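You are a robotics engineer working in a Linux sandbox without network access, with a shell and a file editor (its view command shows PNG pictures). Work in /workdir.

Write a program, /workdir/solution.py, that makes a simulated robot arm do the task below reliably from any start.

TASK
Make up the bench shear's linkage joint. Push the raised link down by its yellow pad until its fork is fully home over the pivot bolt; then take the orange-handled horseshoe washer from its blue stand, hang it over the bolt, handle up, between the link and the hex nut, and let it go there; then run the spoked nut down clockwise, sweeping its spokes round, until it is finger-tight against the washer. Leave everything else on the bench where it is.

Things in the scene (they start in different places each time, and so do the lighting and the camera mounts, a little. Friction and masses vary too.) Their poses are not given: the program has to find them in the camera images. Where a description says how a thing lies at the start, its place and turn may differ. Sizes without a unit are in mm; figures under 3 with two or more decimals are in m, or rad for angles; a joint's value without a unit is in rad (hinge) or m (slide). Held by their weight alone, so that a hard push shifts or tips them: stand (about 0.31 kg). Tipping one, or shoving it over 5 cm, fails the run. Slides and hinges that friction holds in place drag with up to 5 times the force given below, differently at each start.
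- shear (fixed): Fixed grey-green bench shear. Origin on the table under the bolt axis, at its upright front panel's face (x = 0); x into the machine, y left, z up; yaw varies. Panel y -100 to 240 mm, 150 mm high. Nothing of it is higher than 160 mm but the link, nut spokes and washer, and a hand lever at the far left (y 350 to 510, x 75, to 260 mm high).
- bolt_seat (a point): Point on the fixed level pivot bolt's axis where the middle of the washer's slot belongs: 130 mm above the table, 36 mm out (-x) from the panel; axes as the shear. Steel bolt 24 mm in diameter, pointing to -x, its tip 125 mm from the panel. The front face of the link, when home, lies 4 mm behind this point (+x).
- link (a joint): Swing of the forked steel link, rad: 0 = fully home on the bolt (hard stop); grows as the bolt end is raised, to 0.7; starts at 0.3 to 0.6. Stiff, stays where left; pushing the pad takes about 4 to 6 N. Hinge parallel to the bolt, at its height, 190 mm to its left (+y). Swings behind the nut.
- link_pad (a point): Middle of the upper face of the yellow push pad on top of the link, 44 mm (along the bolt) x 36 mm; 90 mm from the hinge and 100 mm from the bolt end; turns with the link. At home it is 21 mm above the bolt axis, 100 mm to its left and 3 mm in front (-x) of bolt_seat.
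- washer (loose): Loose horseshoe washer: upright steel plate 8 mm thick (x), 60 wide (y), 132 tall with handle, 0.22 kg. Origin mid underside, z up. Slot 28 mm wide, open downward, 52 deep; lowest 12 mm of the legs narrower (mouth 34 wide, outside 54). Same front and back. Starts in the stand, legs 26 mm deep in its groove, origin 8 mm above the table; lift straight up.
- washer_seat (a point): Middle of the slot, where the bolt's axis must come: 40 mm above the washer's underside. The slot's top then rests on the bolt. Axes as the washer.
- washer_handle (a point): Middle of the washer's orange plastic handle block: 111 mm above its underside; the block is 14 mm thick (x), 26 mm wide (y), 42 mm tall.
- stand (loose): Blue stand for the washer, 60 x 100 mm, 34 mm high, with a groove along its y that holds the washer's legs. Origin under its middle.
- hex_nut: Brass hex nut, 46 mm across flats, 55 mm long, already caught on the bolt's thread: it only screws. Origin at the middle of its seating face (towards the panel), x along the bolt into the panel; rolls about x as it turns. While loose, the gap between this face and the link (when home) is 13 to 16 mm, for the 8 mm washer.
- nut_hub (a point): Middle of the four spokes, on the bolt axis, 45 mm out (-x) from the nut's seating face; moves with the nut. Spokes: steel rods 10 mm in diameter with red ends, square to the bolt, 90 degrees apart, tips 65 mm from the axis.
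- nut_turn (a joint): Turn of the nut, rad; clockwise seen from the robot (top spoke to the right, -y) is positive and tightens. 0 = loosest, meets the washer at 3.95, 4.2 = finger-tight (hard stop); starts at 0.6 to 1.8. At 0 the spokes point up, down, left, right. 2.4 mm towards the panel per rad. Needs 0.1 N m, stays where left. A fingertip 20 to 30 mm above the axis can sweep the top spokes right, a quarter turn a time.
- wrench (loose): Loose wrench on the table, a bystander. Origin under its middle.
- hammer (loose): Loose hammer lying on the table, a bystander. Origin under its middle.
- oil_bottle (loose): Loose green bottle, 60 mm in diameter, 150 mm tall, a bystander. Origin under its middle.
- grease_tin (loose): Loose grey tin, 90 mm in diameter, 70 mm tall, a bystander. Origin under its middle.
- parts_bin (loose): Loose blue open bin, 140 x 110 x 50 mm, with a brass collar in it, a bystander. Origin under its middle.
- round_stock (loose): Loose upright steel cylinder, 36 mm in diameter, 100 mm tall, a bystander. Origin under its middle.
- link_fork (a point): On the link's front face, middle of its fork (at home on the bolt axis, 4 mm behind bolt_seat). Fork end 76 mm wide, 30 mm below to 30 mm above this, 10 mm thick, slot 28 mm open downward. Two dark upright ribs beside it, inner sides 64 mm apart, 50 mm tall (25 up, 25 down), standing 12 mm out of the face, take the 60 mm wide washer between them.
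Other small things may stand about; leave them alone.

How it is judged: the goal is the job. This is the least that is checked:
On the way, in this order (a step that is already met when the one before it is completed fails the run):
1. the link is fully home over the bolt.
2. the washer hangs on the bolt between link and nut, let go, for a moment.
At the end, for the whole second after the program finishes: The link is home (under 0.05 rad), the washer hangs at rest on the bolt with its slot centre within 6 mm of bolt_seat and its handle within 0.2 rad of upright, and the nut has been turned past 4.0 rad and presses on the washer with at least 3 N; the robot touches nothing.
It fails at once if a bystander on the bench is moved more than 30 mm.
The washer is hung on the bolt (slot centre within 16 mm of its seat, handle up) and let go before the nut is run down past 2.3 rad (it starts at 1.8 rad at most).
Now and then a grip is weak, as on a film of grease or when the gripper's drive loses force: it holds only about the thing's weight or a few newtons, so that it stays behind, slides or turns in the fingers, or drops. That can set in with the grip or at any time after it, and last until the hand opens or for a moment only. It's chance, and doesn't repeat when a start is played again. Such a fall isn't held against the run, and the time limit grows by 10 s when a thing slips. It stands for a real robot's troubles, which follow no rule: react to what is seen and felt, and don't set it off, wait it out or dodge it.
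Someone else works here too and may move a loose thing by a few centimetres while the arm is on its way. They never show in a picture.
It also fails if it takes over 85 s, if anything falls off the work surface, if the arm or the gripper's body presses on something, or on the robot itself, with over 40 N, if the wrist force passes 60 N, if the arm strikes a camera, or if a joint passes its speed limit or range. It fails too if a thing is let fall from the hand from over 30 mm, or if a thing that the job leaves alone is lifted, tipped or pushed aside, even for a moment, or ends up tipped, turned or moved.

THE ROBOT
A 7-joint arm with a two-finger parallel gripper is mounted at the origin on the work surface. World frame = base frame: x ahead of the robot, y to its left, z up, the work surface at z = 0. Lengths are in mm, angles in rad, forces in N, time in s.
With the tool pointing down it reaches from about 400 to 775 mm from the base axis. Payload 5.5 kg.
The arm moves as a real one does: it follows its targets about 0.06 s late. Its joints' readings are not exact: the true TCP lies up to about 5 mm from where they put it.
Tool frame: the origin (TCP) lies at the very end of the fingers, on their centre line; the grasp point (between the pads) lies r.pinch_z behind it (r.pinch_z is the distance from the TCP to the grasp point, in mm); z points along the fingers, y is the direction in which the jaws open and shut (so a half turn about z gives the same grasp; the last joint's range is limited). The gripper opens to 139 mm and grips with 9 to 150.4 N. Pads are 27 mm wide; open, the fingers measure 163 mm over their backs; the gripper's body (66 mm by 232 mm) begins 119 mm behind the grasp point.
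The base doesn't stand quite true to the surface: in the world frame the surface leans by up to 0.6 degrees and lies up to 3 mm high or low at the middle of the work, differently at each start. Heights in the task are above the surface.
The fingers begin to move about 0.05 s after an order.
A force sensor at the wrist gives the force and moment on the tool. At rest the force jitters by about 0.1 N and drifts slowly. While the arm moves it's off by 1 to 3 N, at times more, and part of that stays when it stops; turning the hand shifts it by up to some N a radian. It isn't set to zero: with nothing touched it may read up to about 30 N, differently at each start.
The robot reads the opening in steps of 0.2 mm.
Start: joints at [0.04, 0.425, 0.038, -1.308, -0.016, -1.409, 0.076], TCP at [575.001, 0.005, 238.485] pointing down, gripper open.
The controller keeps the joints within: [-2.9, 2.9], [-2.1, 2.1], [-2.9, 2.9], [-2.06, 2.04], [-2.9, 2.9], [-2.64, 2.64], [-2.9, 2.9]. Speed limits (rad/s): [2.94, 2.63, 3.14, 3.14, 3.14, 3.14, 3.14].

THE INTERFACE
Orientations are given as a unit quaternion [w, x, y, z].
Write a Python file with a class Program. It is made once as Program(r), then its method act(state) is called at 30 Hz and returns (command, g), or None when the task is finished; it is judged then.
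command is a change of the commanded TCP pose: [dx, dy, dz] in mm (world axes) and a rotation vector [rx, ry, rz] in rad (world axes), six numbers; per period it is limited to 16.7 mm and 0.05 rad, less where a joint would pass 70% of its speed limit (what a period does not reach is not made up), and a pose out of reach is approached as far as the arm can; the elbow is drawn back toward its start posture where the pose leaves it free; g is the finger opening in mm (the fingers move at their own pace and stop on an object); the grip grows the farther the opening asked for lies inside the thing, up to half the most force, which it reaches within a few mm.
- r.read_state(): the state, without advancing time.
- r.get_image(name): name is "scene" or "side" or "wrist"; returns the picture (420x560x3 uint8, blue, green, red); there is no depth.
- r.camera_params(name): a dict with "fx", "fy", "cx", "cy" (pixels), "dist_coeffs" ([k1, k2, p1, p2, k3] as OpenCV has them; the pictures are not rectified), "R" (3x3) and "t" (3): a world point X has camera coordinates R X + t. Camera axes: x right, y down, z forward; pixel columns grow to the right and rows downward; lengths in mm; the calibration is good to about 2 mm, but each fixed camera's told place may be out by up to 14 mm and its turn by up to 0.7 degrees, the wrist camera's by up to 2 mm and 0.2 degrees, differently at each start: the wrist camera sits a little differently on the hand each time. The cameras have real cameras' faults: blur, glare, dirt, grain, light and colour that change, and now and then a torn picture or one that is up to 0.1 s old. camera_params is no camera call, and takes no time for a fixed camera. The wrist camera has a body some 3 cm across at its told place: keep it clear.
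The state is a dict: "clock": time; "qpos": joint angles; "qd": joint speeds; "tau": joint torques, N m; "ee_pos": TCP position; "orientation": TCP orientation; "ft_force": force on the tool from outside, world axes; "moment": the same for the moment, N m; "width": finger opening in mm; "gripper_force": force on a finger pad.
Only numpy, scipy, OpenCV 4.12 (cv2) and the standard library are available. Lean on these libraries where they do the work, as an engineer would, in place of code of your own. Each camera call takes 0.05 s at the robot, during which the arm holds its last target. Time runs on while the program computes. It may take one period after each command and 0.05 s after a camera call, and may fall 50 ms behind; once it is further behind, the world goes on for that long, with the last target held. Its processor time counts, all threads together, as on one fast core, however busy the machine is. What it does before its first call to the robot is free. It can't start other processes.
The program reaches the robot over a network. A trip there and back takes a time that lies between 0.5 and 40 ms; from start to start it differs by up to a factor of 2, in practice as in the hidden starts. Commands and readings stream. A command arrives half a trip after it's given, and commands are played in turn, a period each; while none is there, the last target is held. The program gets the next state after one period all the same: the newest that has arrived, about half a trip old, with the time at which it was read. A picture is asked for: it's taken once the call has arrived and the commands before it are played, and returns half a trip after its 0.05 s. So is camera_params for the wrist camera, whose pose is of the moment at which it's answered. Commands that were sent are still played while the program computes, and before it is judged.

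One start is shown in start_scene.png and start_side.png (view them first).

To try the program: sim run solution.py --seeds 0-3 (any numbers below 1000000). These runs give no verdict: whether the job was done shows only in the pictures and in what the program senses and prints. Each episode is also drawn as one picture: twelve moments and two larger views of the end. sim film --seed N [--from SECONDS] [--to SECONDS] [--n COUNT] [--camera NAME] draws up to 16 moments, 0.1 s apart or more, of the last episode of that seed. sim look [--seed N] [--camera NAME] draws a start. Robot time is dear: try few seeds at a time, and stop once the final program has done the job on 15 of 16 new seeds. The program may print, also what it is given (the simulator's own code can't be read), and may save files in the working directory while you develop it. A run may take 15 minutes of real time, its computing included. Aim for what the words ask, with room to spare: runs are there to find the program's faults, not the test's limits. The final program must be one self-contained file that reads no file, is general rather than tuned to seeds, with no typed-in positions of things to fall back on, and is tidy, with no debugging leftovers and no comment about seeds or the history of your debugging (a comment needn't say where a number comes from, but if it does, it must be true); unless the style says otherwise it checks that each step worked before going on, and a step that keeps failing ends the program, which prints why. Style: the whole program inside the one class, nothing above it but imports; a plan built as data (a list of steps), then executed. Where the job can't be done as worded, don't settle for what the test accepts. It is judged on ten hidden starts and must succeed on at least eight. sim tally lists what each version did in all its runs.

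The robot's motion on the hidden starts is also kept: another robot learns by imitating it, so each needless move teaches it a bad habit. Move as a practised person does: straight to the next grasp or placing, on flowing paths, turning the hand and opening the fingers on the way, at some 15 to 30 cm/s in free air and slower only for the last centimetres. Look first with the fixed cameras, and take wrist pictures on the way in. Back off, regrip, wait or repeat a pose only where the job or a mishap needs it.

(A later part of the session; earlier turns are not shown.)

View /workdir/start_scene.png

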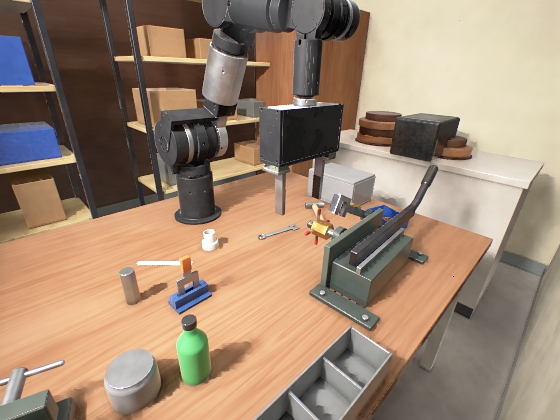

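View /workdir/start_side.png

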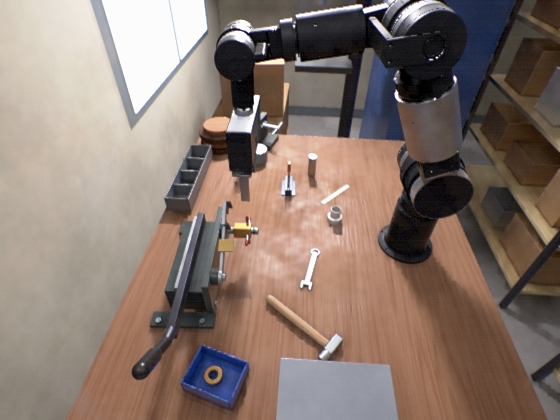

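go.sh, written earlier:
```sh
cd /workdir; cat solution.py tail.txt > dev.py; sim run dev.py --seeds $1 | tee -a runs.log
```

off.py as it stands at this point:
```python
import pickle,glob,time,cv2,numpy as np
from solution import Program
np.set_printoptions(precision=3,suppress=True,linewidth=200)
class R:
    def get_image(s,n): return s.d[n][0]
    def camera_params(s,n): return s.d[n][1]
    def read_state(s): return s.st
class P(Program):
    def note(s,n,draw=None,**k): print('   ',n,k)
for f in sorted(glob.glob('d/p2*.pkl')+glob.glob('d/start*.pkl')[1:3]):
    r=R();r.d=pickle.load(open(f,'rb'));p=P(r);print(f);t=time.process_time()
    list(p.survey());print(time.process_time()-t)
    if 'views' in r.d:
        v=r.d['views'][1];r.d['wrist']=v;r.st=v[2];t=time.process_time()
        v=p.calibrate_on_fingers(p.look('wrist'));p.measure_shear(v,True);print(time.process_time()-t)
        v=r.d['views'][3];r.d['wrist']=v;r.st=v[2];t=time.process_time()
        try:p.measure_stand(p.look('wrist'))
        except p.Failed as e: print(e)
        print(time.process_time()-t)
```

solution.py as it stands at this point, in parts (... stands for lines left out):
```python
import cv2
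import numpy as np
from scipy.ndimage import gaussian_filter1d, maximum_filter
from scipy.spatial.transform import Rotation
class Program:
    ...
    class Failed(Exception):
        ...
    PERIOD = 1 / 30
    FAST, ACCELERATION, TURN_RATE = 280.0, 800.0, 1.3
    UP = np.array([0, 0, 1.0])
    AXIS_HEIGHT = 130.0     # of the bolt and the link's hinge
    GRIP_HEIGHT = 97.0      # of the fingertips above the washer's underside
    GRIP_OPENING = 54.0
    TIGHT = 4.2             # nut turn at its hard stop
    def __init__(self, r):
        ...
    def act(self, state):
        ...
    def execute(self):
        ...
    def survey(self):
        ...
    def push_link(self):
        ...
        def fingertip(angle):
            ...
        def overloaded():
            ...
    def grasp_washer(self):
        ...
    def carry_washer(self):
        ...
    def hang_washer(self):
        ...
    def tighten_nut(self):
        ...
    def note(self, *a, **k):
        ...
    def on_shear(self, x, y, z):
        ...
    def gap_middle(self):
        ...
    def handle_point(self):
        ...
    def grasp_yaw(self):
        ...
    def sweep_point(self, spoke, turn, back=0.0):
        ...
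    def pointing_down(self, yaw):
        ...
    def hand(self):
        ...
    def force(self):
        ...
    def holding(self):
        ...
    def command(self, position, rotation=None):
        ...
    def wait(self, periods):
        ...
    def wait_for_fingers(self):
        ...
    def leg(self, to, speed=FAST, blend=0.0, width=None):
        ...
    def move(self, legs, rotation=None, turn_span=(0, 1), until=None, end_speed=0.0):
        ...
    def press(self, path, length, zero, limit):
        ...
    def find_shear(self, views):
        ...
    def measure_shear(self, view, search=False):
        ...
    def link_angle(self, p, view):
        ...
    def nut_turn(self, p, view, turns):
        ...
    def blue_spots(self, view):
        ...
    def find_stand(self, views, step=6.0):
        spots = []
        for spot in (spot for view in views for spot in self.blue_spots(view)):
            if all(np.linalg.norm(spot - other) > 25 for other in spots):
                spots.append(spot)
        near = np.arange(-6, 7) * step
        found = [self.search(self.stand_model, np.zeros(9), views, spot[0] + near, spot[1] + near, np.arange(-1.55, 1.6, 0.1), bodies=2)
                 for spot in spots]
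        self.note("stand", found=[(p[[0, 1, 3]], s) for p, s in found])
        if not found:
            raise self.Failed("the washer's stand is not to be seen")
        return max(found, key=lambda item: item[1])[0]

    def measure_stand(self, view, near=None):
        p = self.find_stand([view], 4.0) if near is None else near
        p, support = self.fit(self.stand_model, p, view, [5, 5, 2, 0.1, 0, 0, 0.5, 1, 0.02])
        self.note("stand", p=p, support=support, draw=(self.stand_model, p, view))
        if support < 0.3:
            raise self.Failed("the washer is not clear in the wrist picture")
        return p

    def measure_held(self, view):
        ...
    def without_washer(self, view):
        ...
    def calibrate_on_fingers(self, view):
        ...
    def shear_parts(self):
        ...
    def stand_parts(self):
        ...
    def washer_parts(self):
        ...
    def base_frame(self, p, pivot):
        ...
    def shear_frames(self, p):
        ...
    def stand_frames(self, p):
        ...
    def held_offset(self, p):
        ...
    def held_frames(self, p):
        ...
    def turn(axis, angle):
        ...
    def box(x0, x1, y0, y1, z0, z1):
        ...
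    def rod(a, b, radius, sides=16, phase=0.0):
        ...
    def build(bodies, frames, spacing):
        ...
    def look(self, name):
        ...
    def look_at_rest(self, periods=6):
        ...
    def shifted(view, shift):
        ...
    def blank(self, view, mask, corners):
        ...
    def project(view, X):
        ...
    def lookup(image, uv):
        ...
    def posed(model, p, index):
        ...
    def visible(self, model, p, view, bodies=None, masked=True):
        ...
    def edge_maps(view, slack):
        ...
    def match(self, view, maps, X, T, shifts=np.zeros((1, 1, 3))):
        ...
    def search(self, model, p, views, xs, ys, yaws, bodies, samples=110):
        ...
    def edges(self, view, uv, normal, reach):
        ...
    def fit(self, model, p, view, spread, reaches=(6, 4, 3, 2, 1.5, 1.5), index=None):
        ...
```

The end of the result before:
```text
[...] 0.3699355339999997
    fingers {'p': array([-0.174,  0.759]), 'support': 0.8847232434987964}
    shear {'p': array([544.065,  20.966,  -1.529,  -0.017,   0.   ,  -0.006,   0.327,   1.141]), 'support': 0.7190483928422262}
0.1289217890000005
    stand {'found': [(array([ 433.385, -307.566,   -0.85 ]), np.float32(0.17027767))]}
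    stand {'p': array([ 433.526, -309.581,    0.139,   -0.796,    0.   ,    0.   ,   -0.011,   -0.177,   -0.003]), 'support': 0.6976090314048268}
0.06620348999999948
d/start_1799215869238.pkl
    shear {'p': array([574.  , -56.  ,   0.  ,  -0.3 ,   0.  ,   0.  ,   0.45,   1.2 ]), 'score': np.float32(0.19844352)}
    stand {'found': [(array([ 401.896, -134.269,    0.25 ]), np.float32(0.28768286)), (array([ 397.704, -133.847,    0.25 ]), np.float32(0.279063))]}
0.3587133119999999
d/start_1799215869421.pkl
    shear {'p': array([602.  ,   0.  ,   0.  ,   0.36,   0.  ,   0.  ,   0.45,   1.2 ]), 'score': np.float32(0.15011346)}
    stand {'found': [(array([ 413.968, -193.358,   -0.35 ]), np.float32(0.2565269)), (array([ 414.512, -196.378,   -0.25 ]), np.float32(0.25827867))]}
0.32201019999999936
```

```bash
cd /workdir; python3 - <<'E'
s=open('solution.py').read()
s=s.replace('''        self.note("stand", found=[(p[[0, 1, 3]], s) for p, s in found])
''','''        self.note("stand", found=[(p[[0, 1, 3]], s, [self.handle_colour(p, v) for v in views]) for p, s in found])
''')
s=s.replace('''    def measure_stand(self''','''    def handle_colour(self, p, view):
        """How much more orange than the bench round about the picture is where the handle should be."""
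        blue, green, red = cv2.split(view["smooth"])
        orange = cv2.blur((2 * red - green - blue) / red, (3, 3))
        uv = self.project(view, p[:3] + 122 * self.UP)
        patch = lambda size: cv2.getRectSubPix(orange, (size, size), tuple(uv))
        return float(patch(11).max() - np.percentile(patch(71), 75))

    def measure_stand(self''')
open('solution.py','w').write(s)
s=open('off.py').read()
s=s.replace("print('   ',n,k)","""
        if 'found' in k: print([(a.round(1).tolist(),round(float(b),2),np.round(c,2).tolist()) for a,b,c in k['found']])
        if draw:
            m,p,v=draw;im=(v['smooth']**2-8).clip(0,255).astype(np.uint8);u=s.project(v,s.posed(m,p,s.visible(m,p,v))[0])
            c=s.project(v,m['frames'](p)[-1][1]+[-20,0,0] if n=='shear' else p[:3]+[0,0,50]).round();im=cv2.resize(cv2.getRectSubPix(im,(141,141),tuple(c)),None,fx=4,fy=4,interpolation=cv2.INTER_CUBIC)
            for w in u-c+70: cv2.circle(im,tuple((((w+.5)*4-.5)*16).astype(int)),14,(0,255,0),-1,cv2.LINE_AA,4)
            ims.append(im)
ims=[]""")+"\nims+=[ims[0]*0]*(12-len(ims));cv2.imwrite('pics/a.png',np.vstack([np.hstack(ims[i:i+3]) for i in range(0,12,3)]))"
open('off.py','w').write(s)
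E
export OMP_NUM_THREADS=1 OPENBLAS_NUM_THREADS=1; python3 off.py | grep '\[('
```

View /workdir/pics/a.png

```text
[([438.1, -108.2, 0.2], 0.23, [0.27, 0.27]), ([467.2, 640.2, 0.5], 0.1, [-0.0, 0.01]), ([601.2, 586.1, 0.4], 0.19, [-0.02, -0.0])]
[([432.9, -119.7, 0.1], 0.25, [0.27])]
[([547.0, -294.4, -0.7], 0.2, [0.06, 0.42]), ([578.6, 522.4, -1.2], 0.14, [0.24, -0.54]), ([439.4, 537.1, 0.2], 0.06, [-0.03, -0.01])]
[([542.6, -304.4, -0.8], 0.19, [0.21])]
[([360.9, -422.0, 0.1], 0.24, [0.37, 0.24]), ([458.0, 654.4, 0.7], 0.1, [-0.02, 0.04])]
[([534.9, -327.0, 1.0], 0.16, [0.17, 0.47]), ([506.9, 556.0, -1.4], 0.1, [0.05, 0.06]), ([436.5, 647.3, 0.2], 0.1, [0.05, 0.02]), ([538.2, -346.9, 1.1], 0.17, [0.42, 0.46])]
[([534.5, -347.0, 1.0], 0.19, [0.25])]
[([575.4, -321.0, 0.3], 0.15, [0.3, 0.16]), ([456.6, 638.5, 0.2], 0.09, [-0.01, 0.09])]
[([582.4, -335.2, 0.3], 0.2, [0.27])]
[([446.7, -311.8, -0.7], 0.27, [0.19, 0.42]), ([451.2, 499.9, 0.6], 0.18, [0.0, 0.02]), ([580.4, 508.5, 0.3], 0.15, [-0.06, 0.01])]
[([433.4, -307.6, -0.8], 0.17, [0.29])]
[([401.9, -134.3, 0.3], 0.29, [0.27, 0.37]), ([397.7, -133.8, 0.3], 0.28, [0.28, 0.38])]
[([414.0, -193.4, -0.3], 0.26, [0.22, 0.27]), ([414.5, -196.4, -0.2], 0.26, [0.22, 0.27])]
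```

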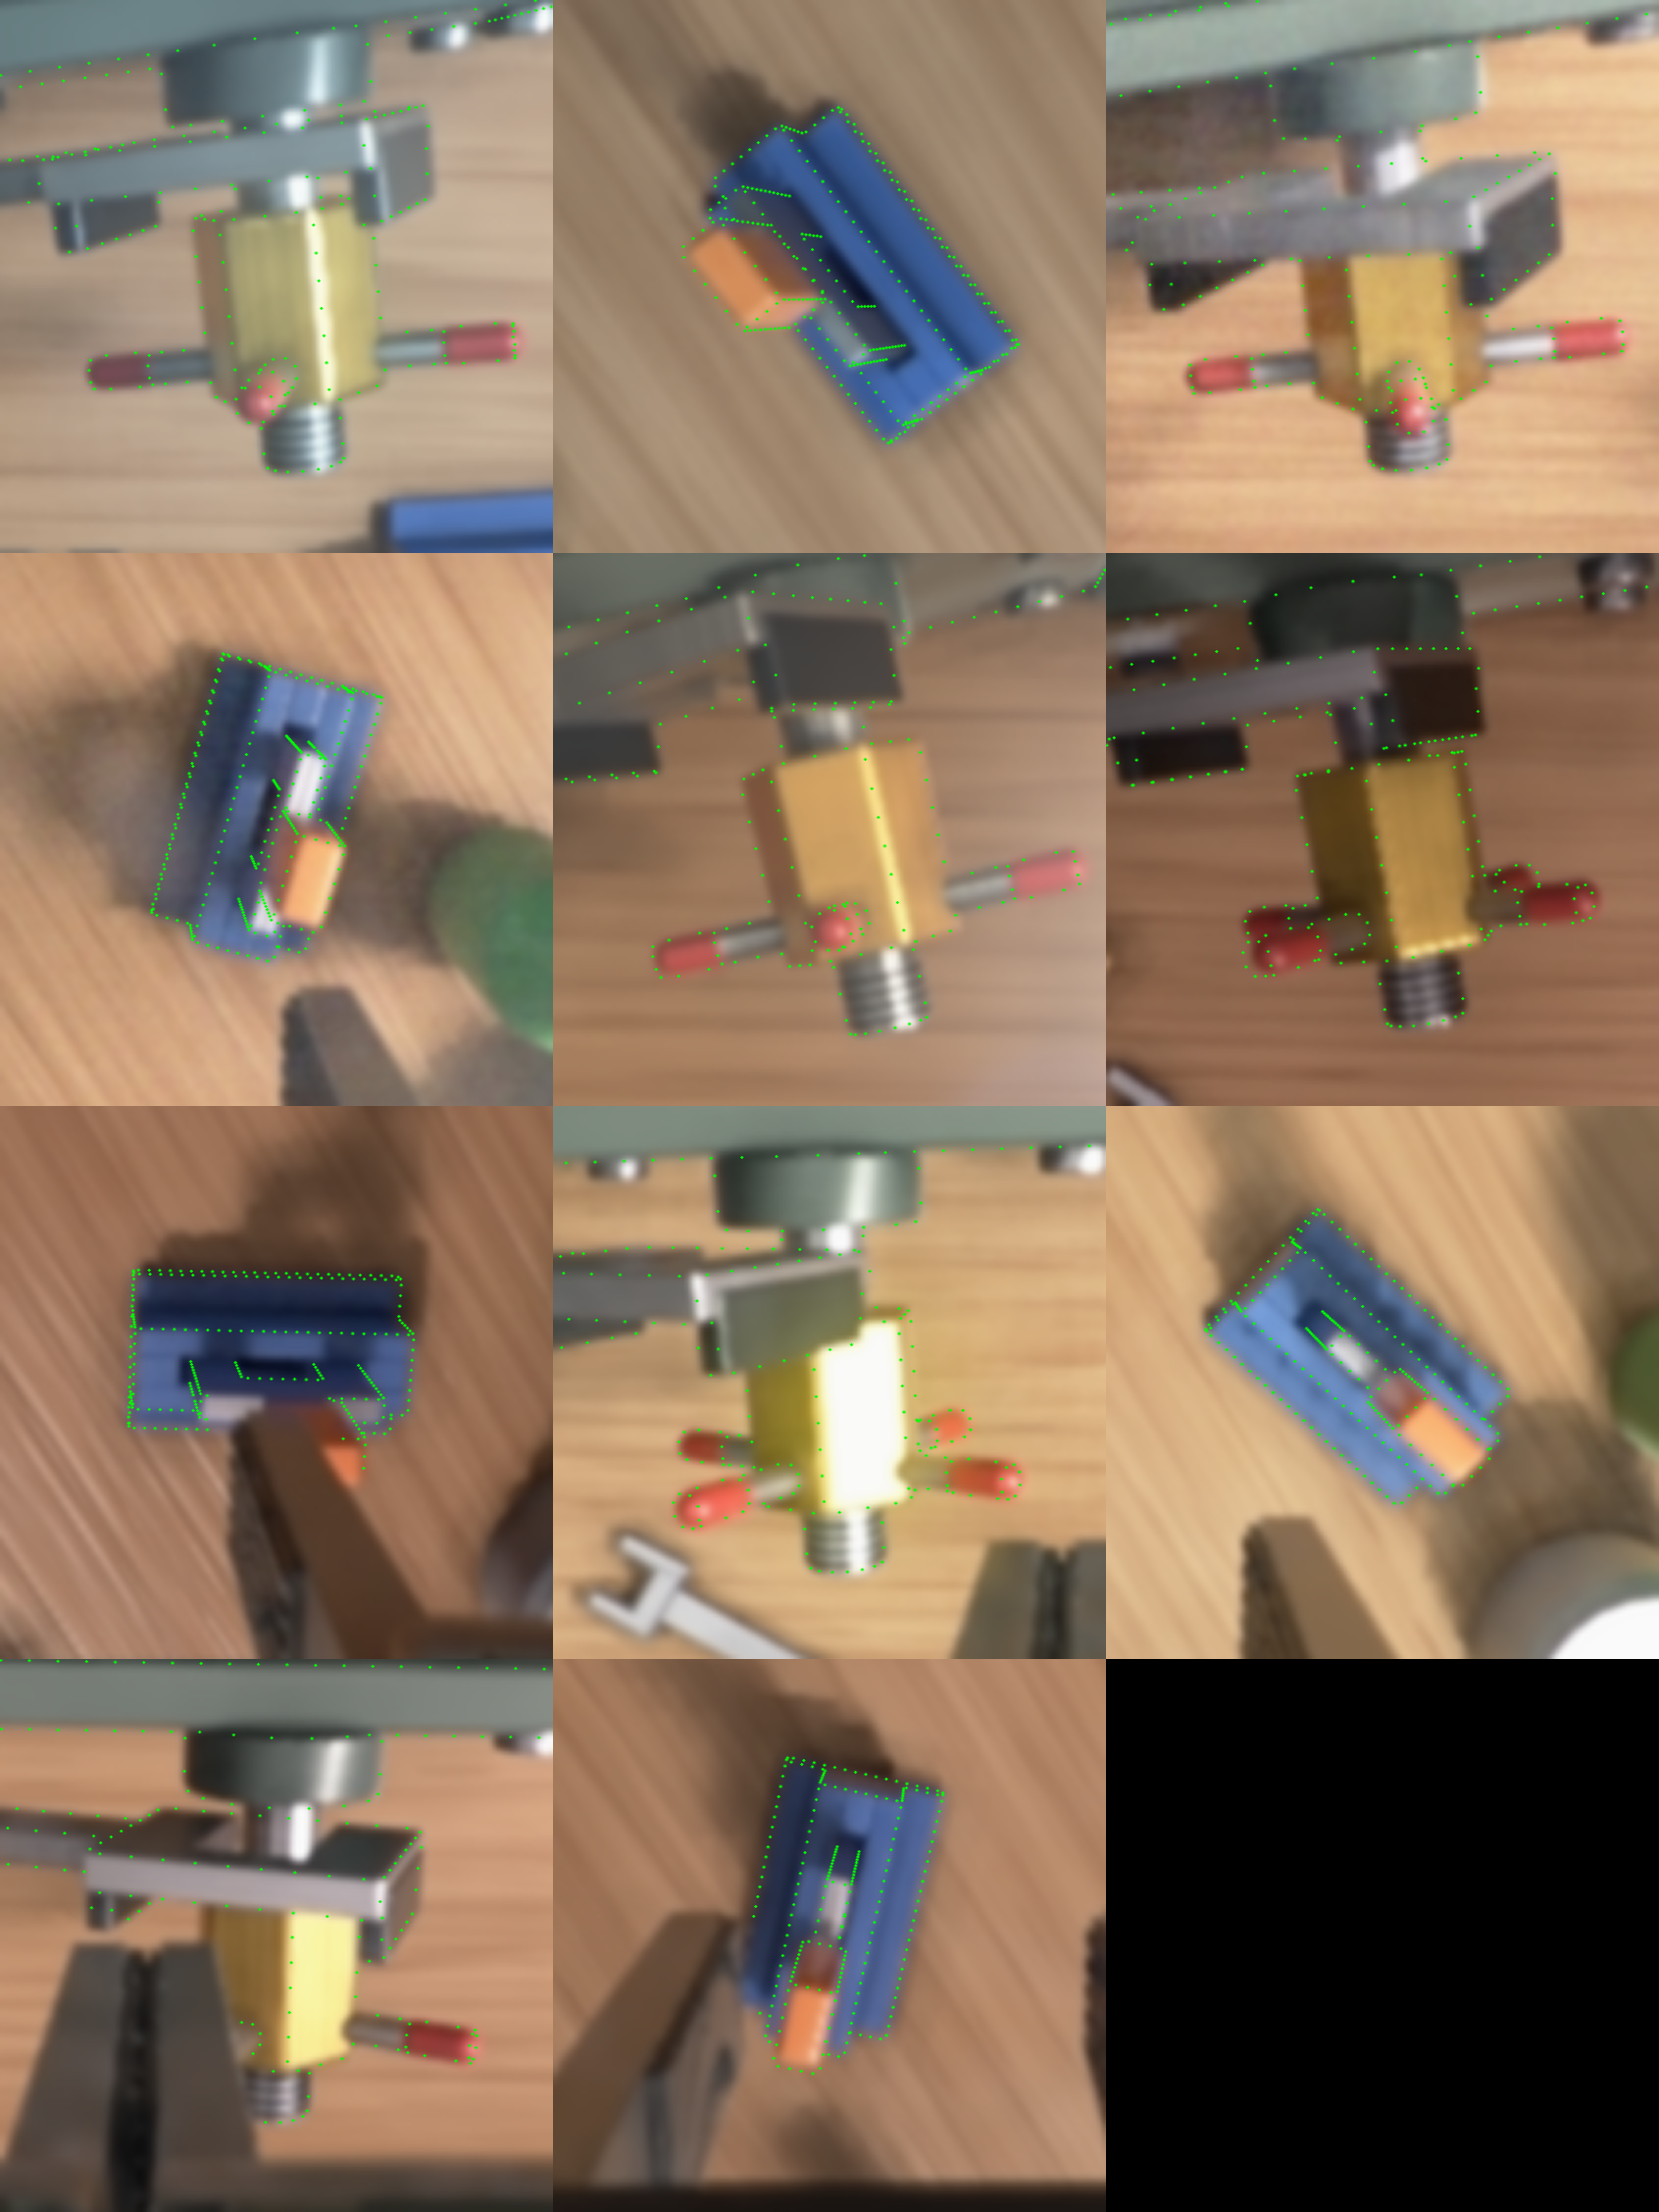

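```bash
cd /workdir; python3 - <<'E'
s=open('solution.py').read()
s=s.replace('''        self.note("stand", found=[(p[[0, 1, 3]], s, [self.handle_colour(p, v) for v in views]) for p, s in found])
''','''        found = [(p, score + 0.5 * np.clip([self.handle_colour(p, view) for view in views], 0, 0.25).mean()) for p, score in found]
        self.note("cands", found=[(p[[0, 1, 3]].round(1).tolist(), round(float(s), 2)) for p, s in found])
''')
open('solution.py','w').write(s)
E
cat > show.py <<'E'
import pickle,sys,cv2,numpy as np
np.set_printoptions(precision=1,suppress=True,linewidth=200)
L=pickle.load(open('d/run_%s.pkl'%sys.argv[1],'rb'));T=np.array(L['tr'])
if len(sys.argv)>2:
    for r in T[(T[:,0]>float(sys.argv[2]))&(T[:,0]<float(sys.argv[3]))][::int(sys.argv[4]) if len(sys.argv)>4 else 1]: print('%.2f'%r[0],r[1:4],r[4:7]-r[1:4],r[7:10]-T[0,7:10],r[10:12])
    sys.exit()
ims=[]
for n,im,u in L['draw']:
    im=cv2.resize(im[:300,100:460],None,fx=2,fy=2,interpolation=cv2.INTER_CUBIC)
    for w in u-[100,0]: cv2.circle(im,tuple((((w+.5)*2-.5)*16).astype(int)),12,(0,255,0),-1,cv2.LINE_AA,4)
    ims.append(im)
while len(ims)%3: ims.append(ims[0]*0)
P=np.full((500,2160,3),255,np.uint8);x=T[:,0]/T[-1,0]*2150
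for t in range(int(T[-1,0])+1): cv2.putText(P,str(t),(int(t/T[-1,0]*2150),495),0,.5,(0,0,0))
for f in range(-30,41,10): cv2.line(P,(0,300-f*6),(2160,300-f*6),(220,220,220))
for k,c in enumerate([(0,0,255),(0,160,0),(255,0,0)]): cv2.polylines(P,[np.c_[x,300-6*(T[:,7+k]-T[0,7+k])].astype(np.int32)],0,c)
sp=np.linalg.norm(np.gradient(T[:,1:4],axis=0),axis=1)/np.maximum(np.gradient(T[:,0]),.02);cv2.polylines(P,[np.c_[x,480-sp/2].astype(np.int32)],0,(0,0,0))
cv2.imwrite('pics/a.png',np.vstack([np.hstack(ims[i:i+3]) for i in range(0,len(ims),3)]+[P]))
E
bash go.sh 7
```

```text
seed 7: ran (5.55 s, 0.33 s of it while the program computed)
  peaks (forces smoothed over 0.04 s; joint_speed as a share of its limit): {'wrist_N': 50.11, 'joint_speed': 0.17}
  printed:
    0.00 shear p=[616.    28.     0.     0.12   0.     0.     0.45   1.2 ] score=0.173
    0.00 cands found=[([438.1, -108.2, 0.2], 0.36), ([467.2, 640.2, 0.5], 0.1), ([601.2, 586.1, 0.4], 0.19)]
    2.04 fingers p=[-0.676  0.296] support=0.839
    2.04 shear p=[626.967   2.772   1.89    0.135   0.001  -0.002   0.448   1.282] support=0.706
    Traceback (most recent call last):
      File "/workdir/dev.py", line 720, in act
        try: out = Base.act(s, st)
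                   ~~~~~~~~^^^^^^^
      File "/workdir/dev.py", line 51, in act
        return next(self.commands, None)
      File "/workdir/dev.py", line 60, in execute
        yield from action()
      File "/workdir/dev.py", line 111, in push_link
        self.note("link", drag=drag, height=height, stopped=stopped)
        ~~~~~~~~~^^^^^^^^^^^^^^^^^^^^^^^^^^^^^^^^^^^^^^^^^^^^^^^^^^^
      File "/workdir/dev.py", line 714, in note
        print('%.2f' % s.state['clock'], name, ' '.join('%s=%s' % (a, np.round(b, 3) if not isinstance(b, list) else b) for a, b in k.items()))
                                               ~~~~~~~~^^^^^^^^^^^^^^^^^^^^^^^^^^^^^^^^^^^^^^^^^^^^^^^^^^^^^^^^^^^^^^^^^^^^^^^^^^^^^^^^^^^^^^^
      File "/workdir/dev.py", line 714, in <genexpr>
        print('%.2f' % s.state['clock'], name, ' '.join('%s=%s' % (a, np.round(b, 3) if not isinstance(b, list) else b) for a, b in k.items()))
                                                                      ~~~~~~~~^^^^^^
    numpy._core._exceptions._UFuncOutputCastingError: Cannot cast ufunc 'multiply' output from dtype('float64') to dtype('bool') with casting rule 'same_kind'
    
    KEY 123845
seed 7 drawn, picture: /workdir/pics/film_11_7.png
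1 run
```

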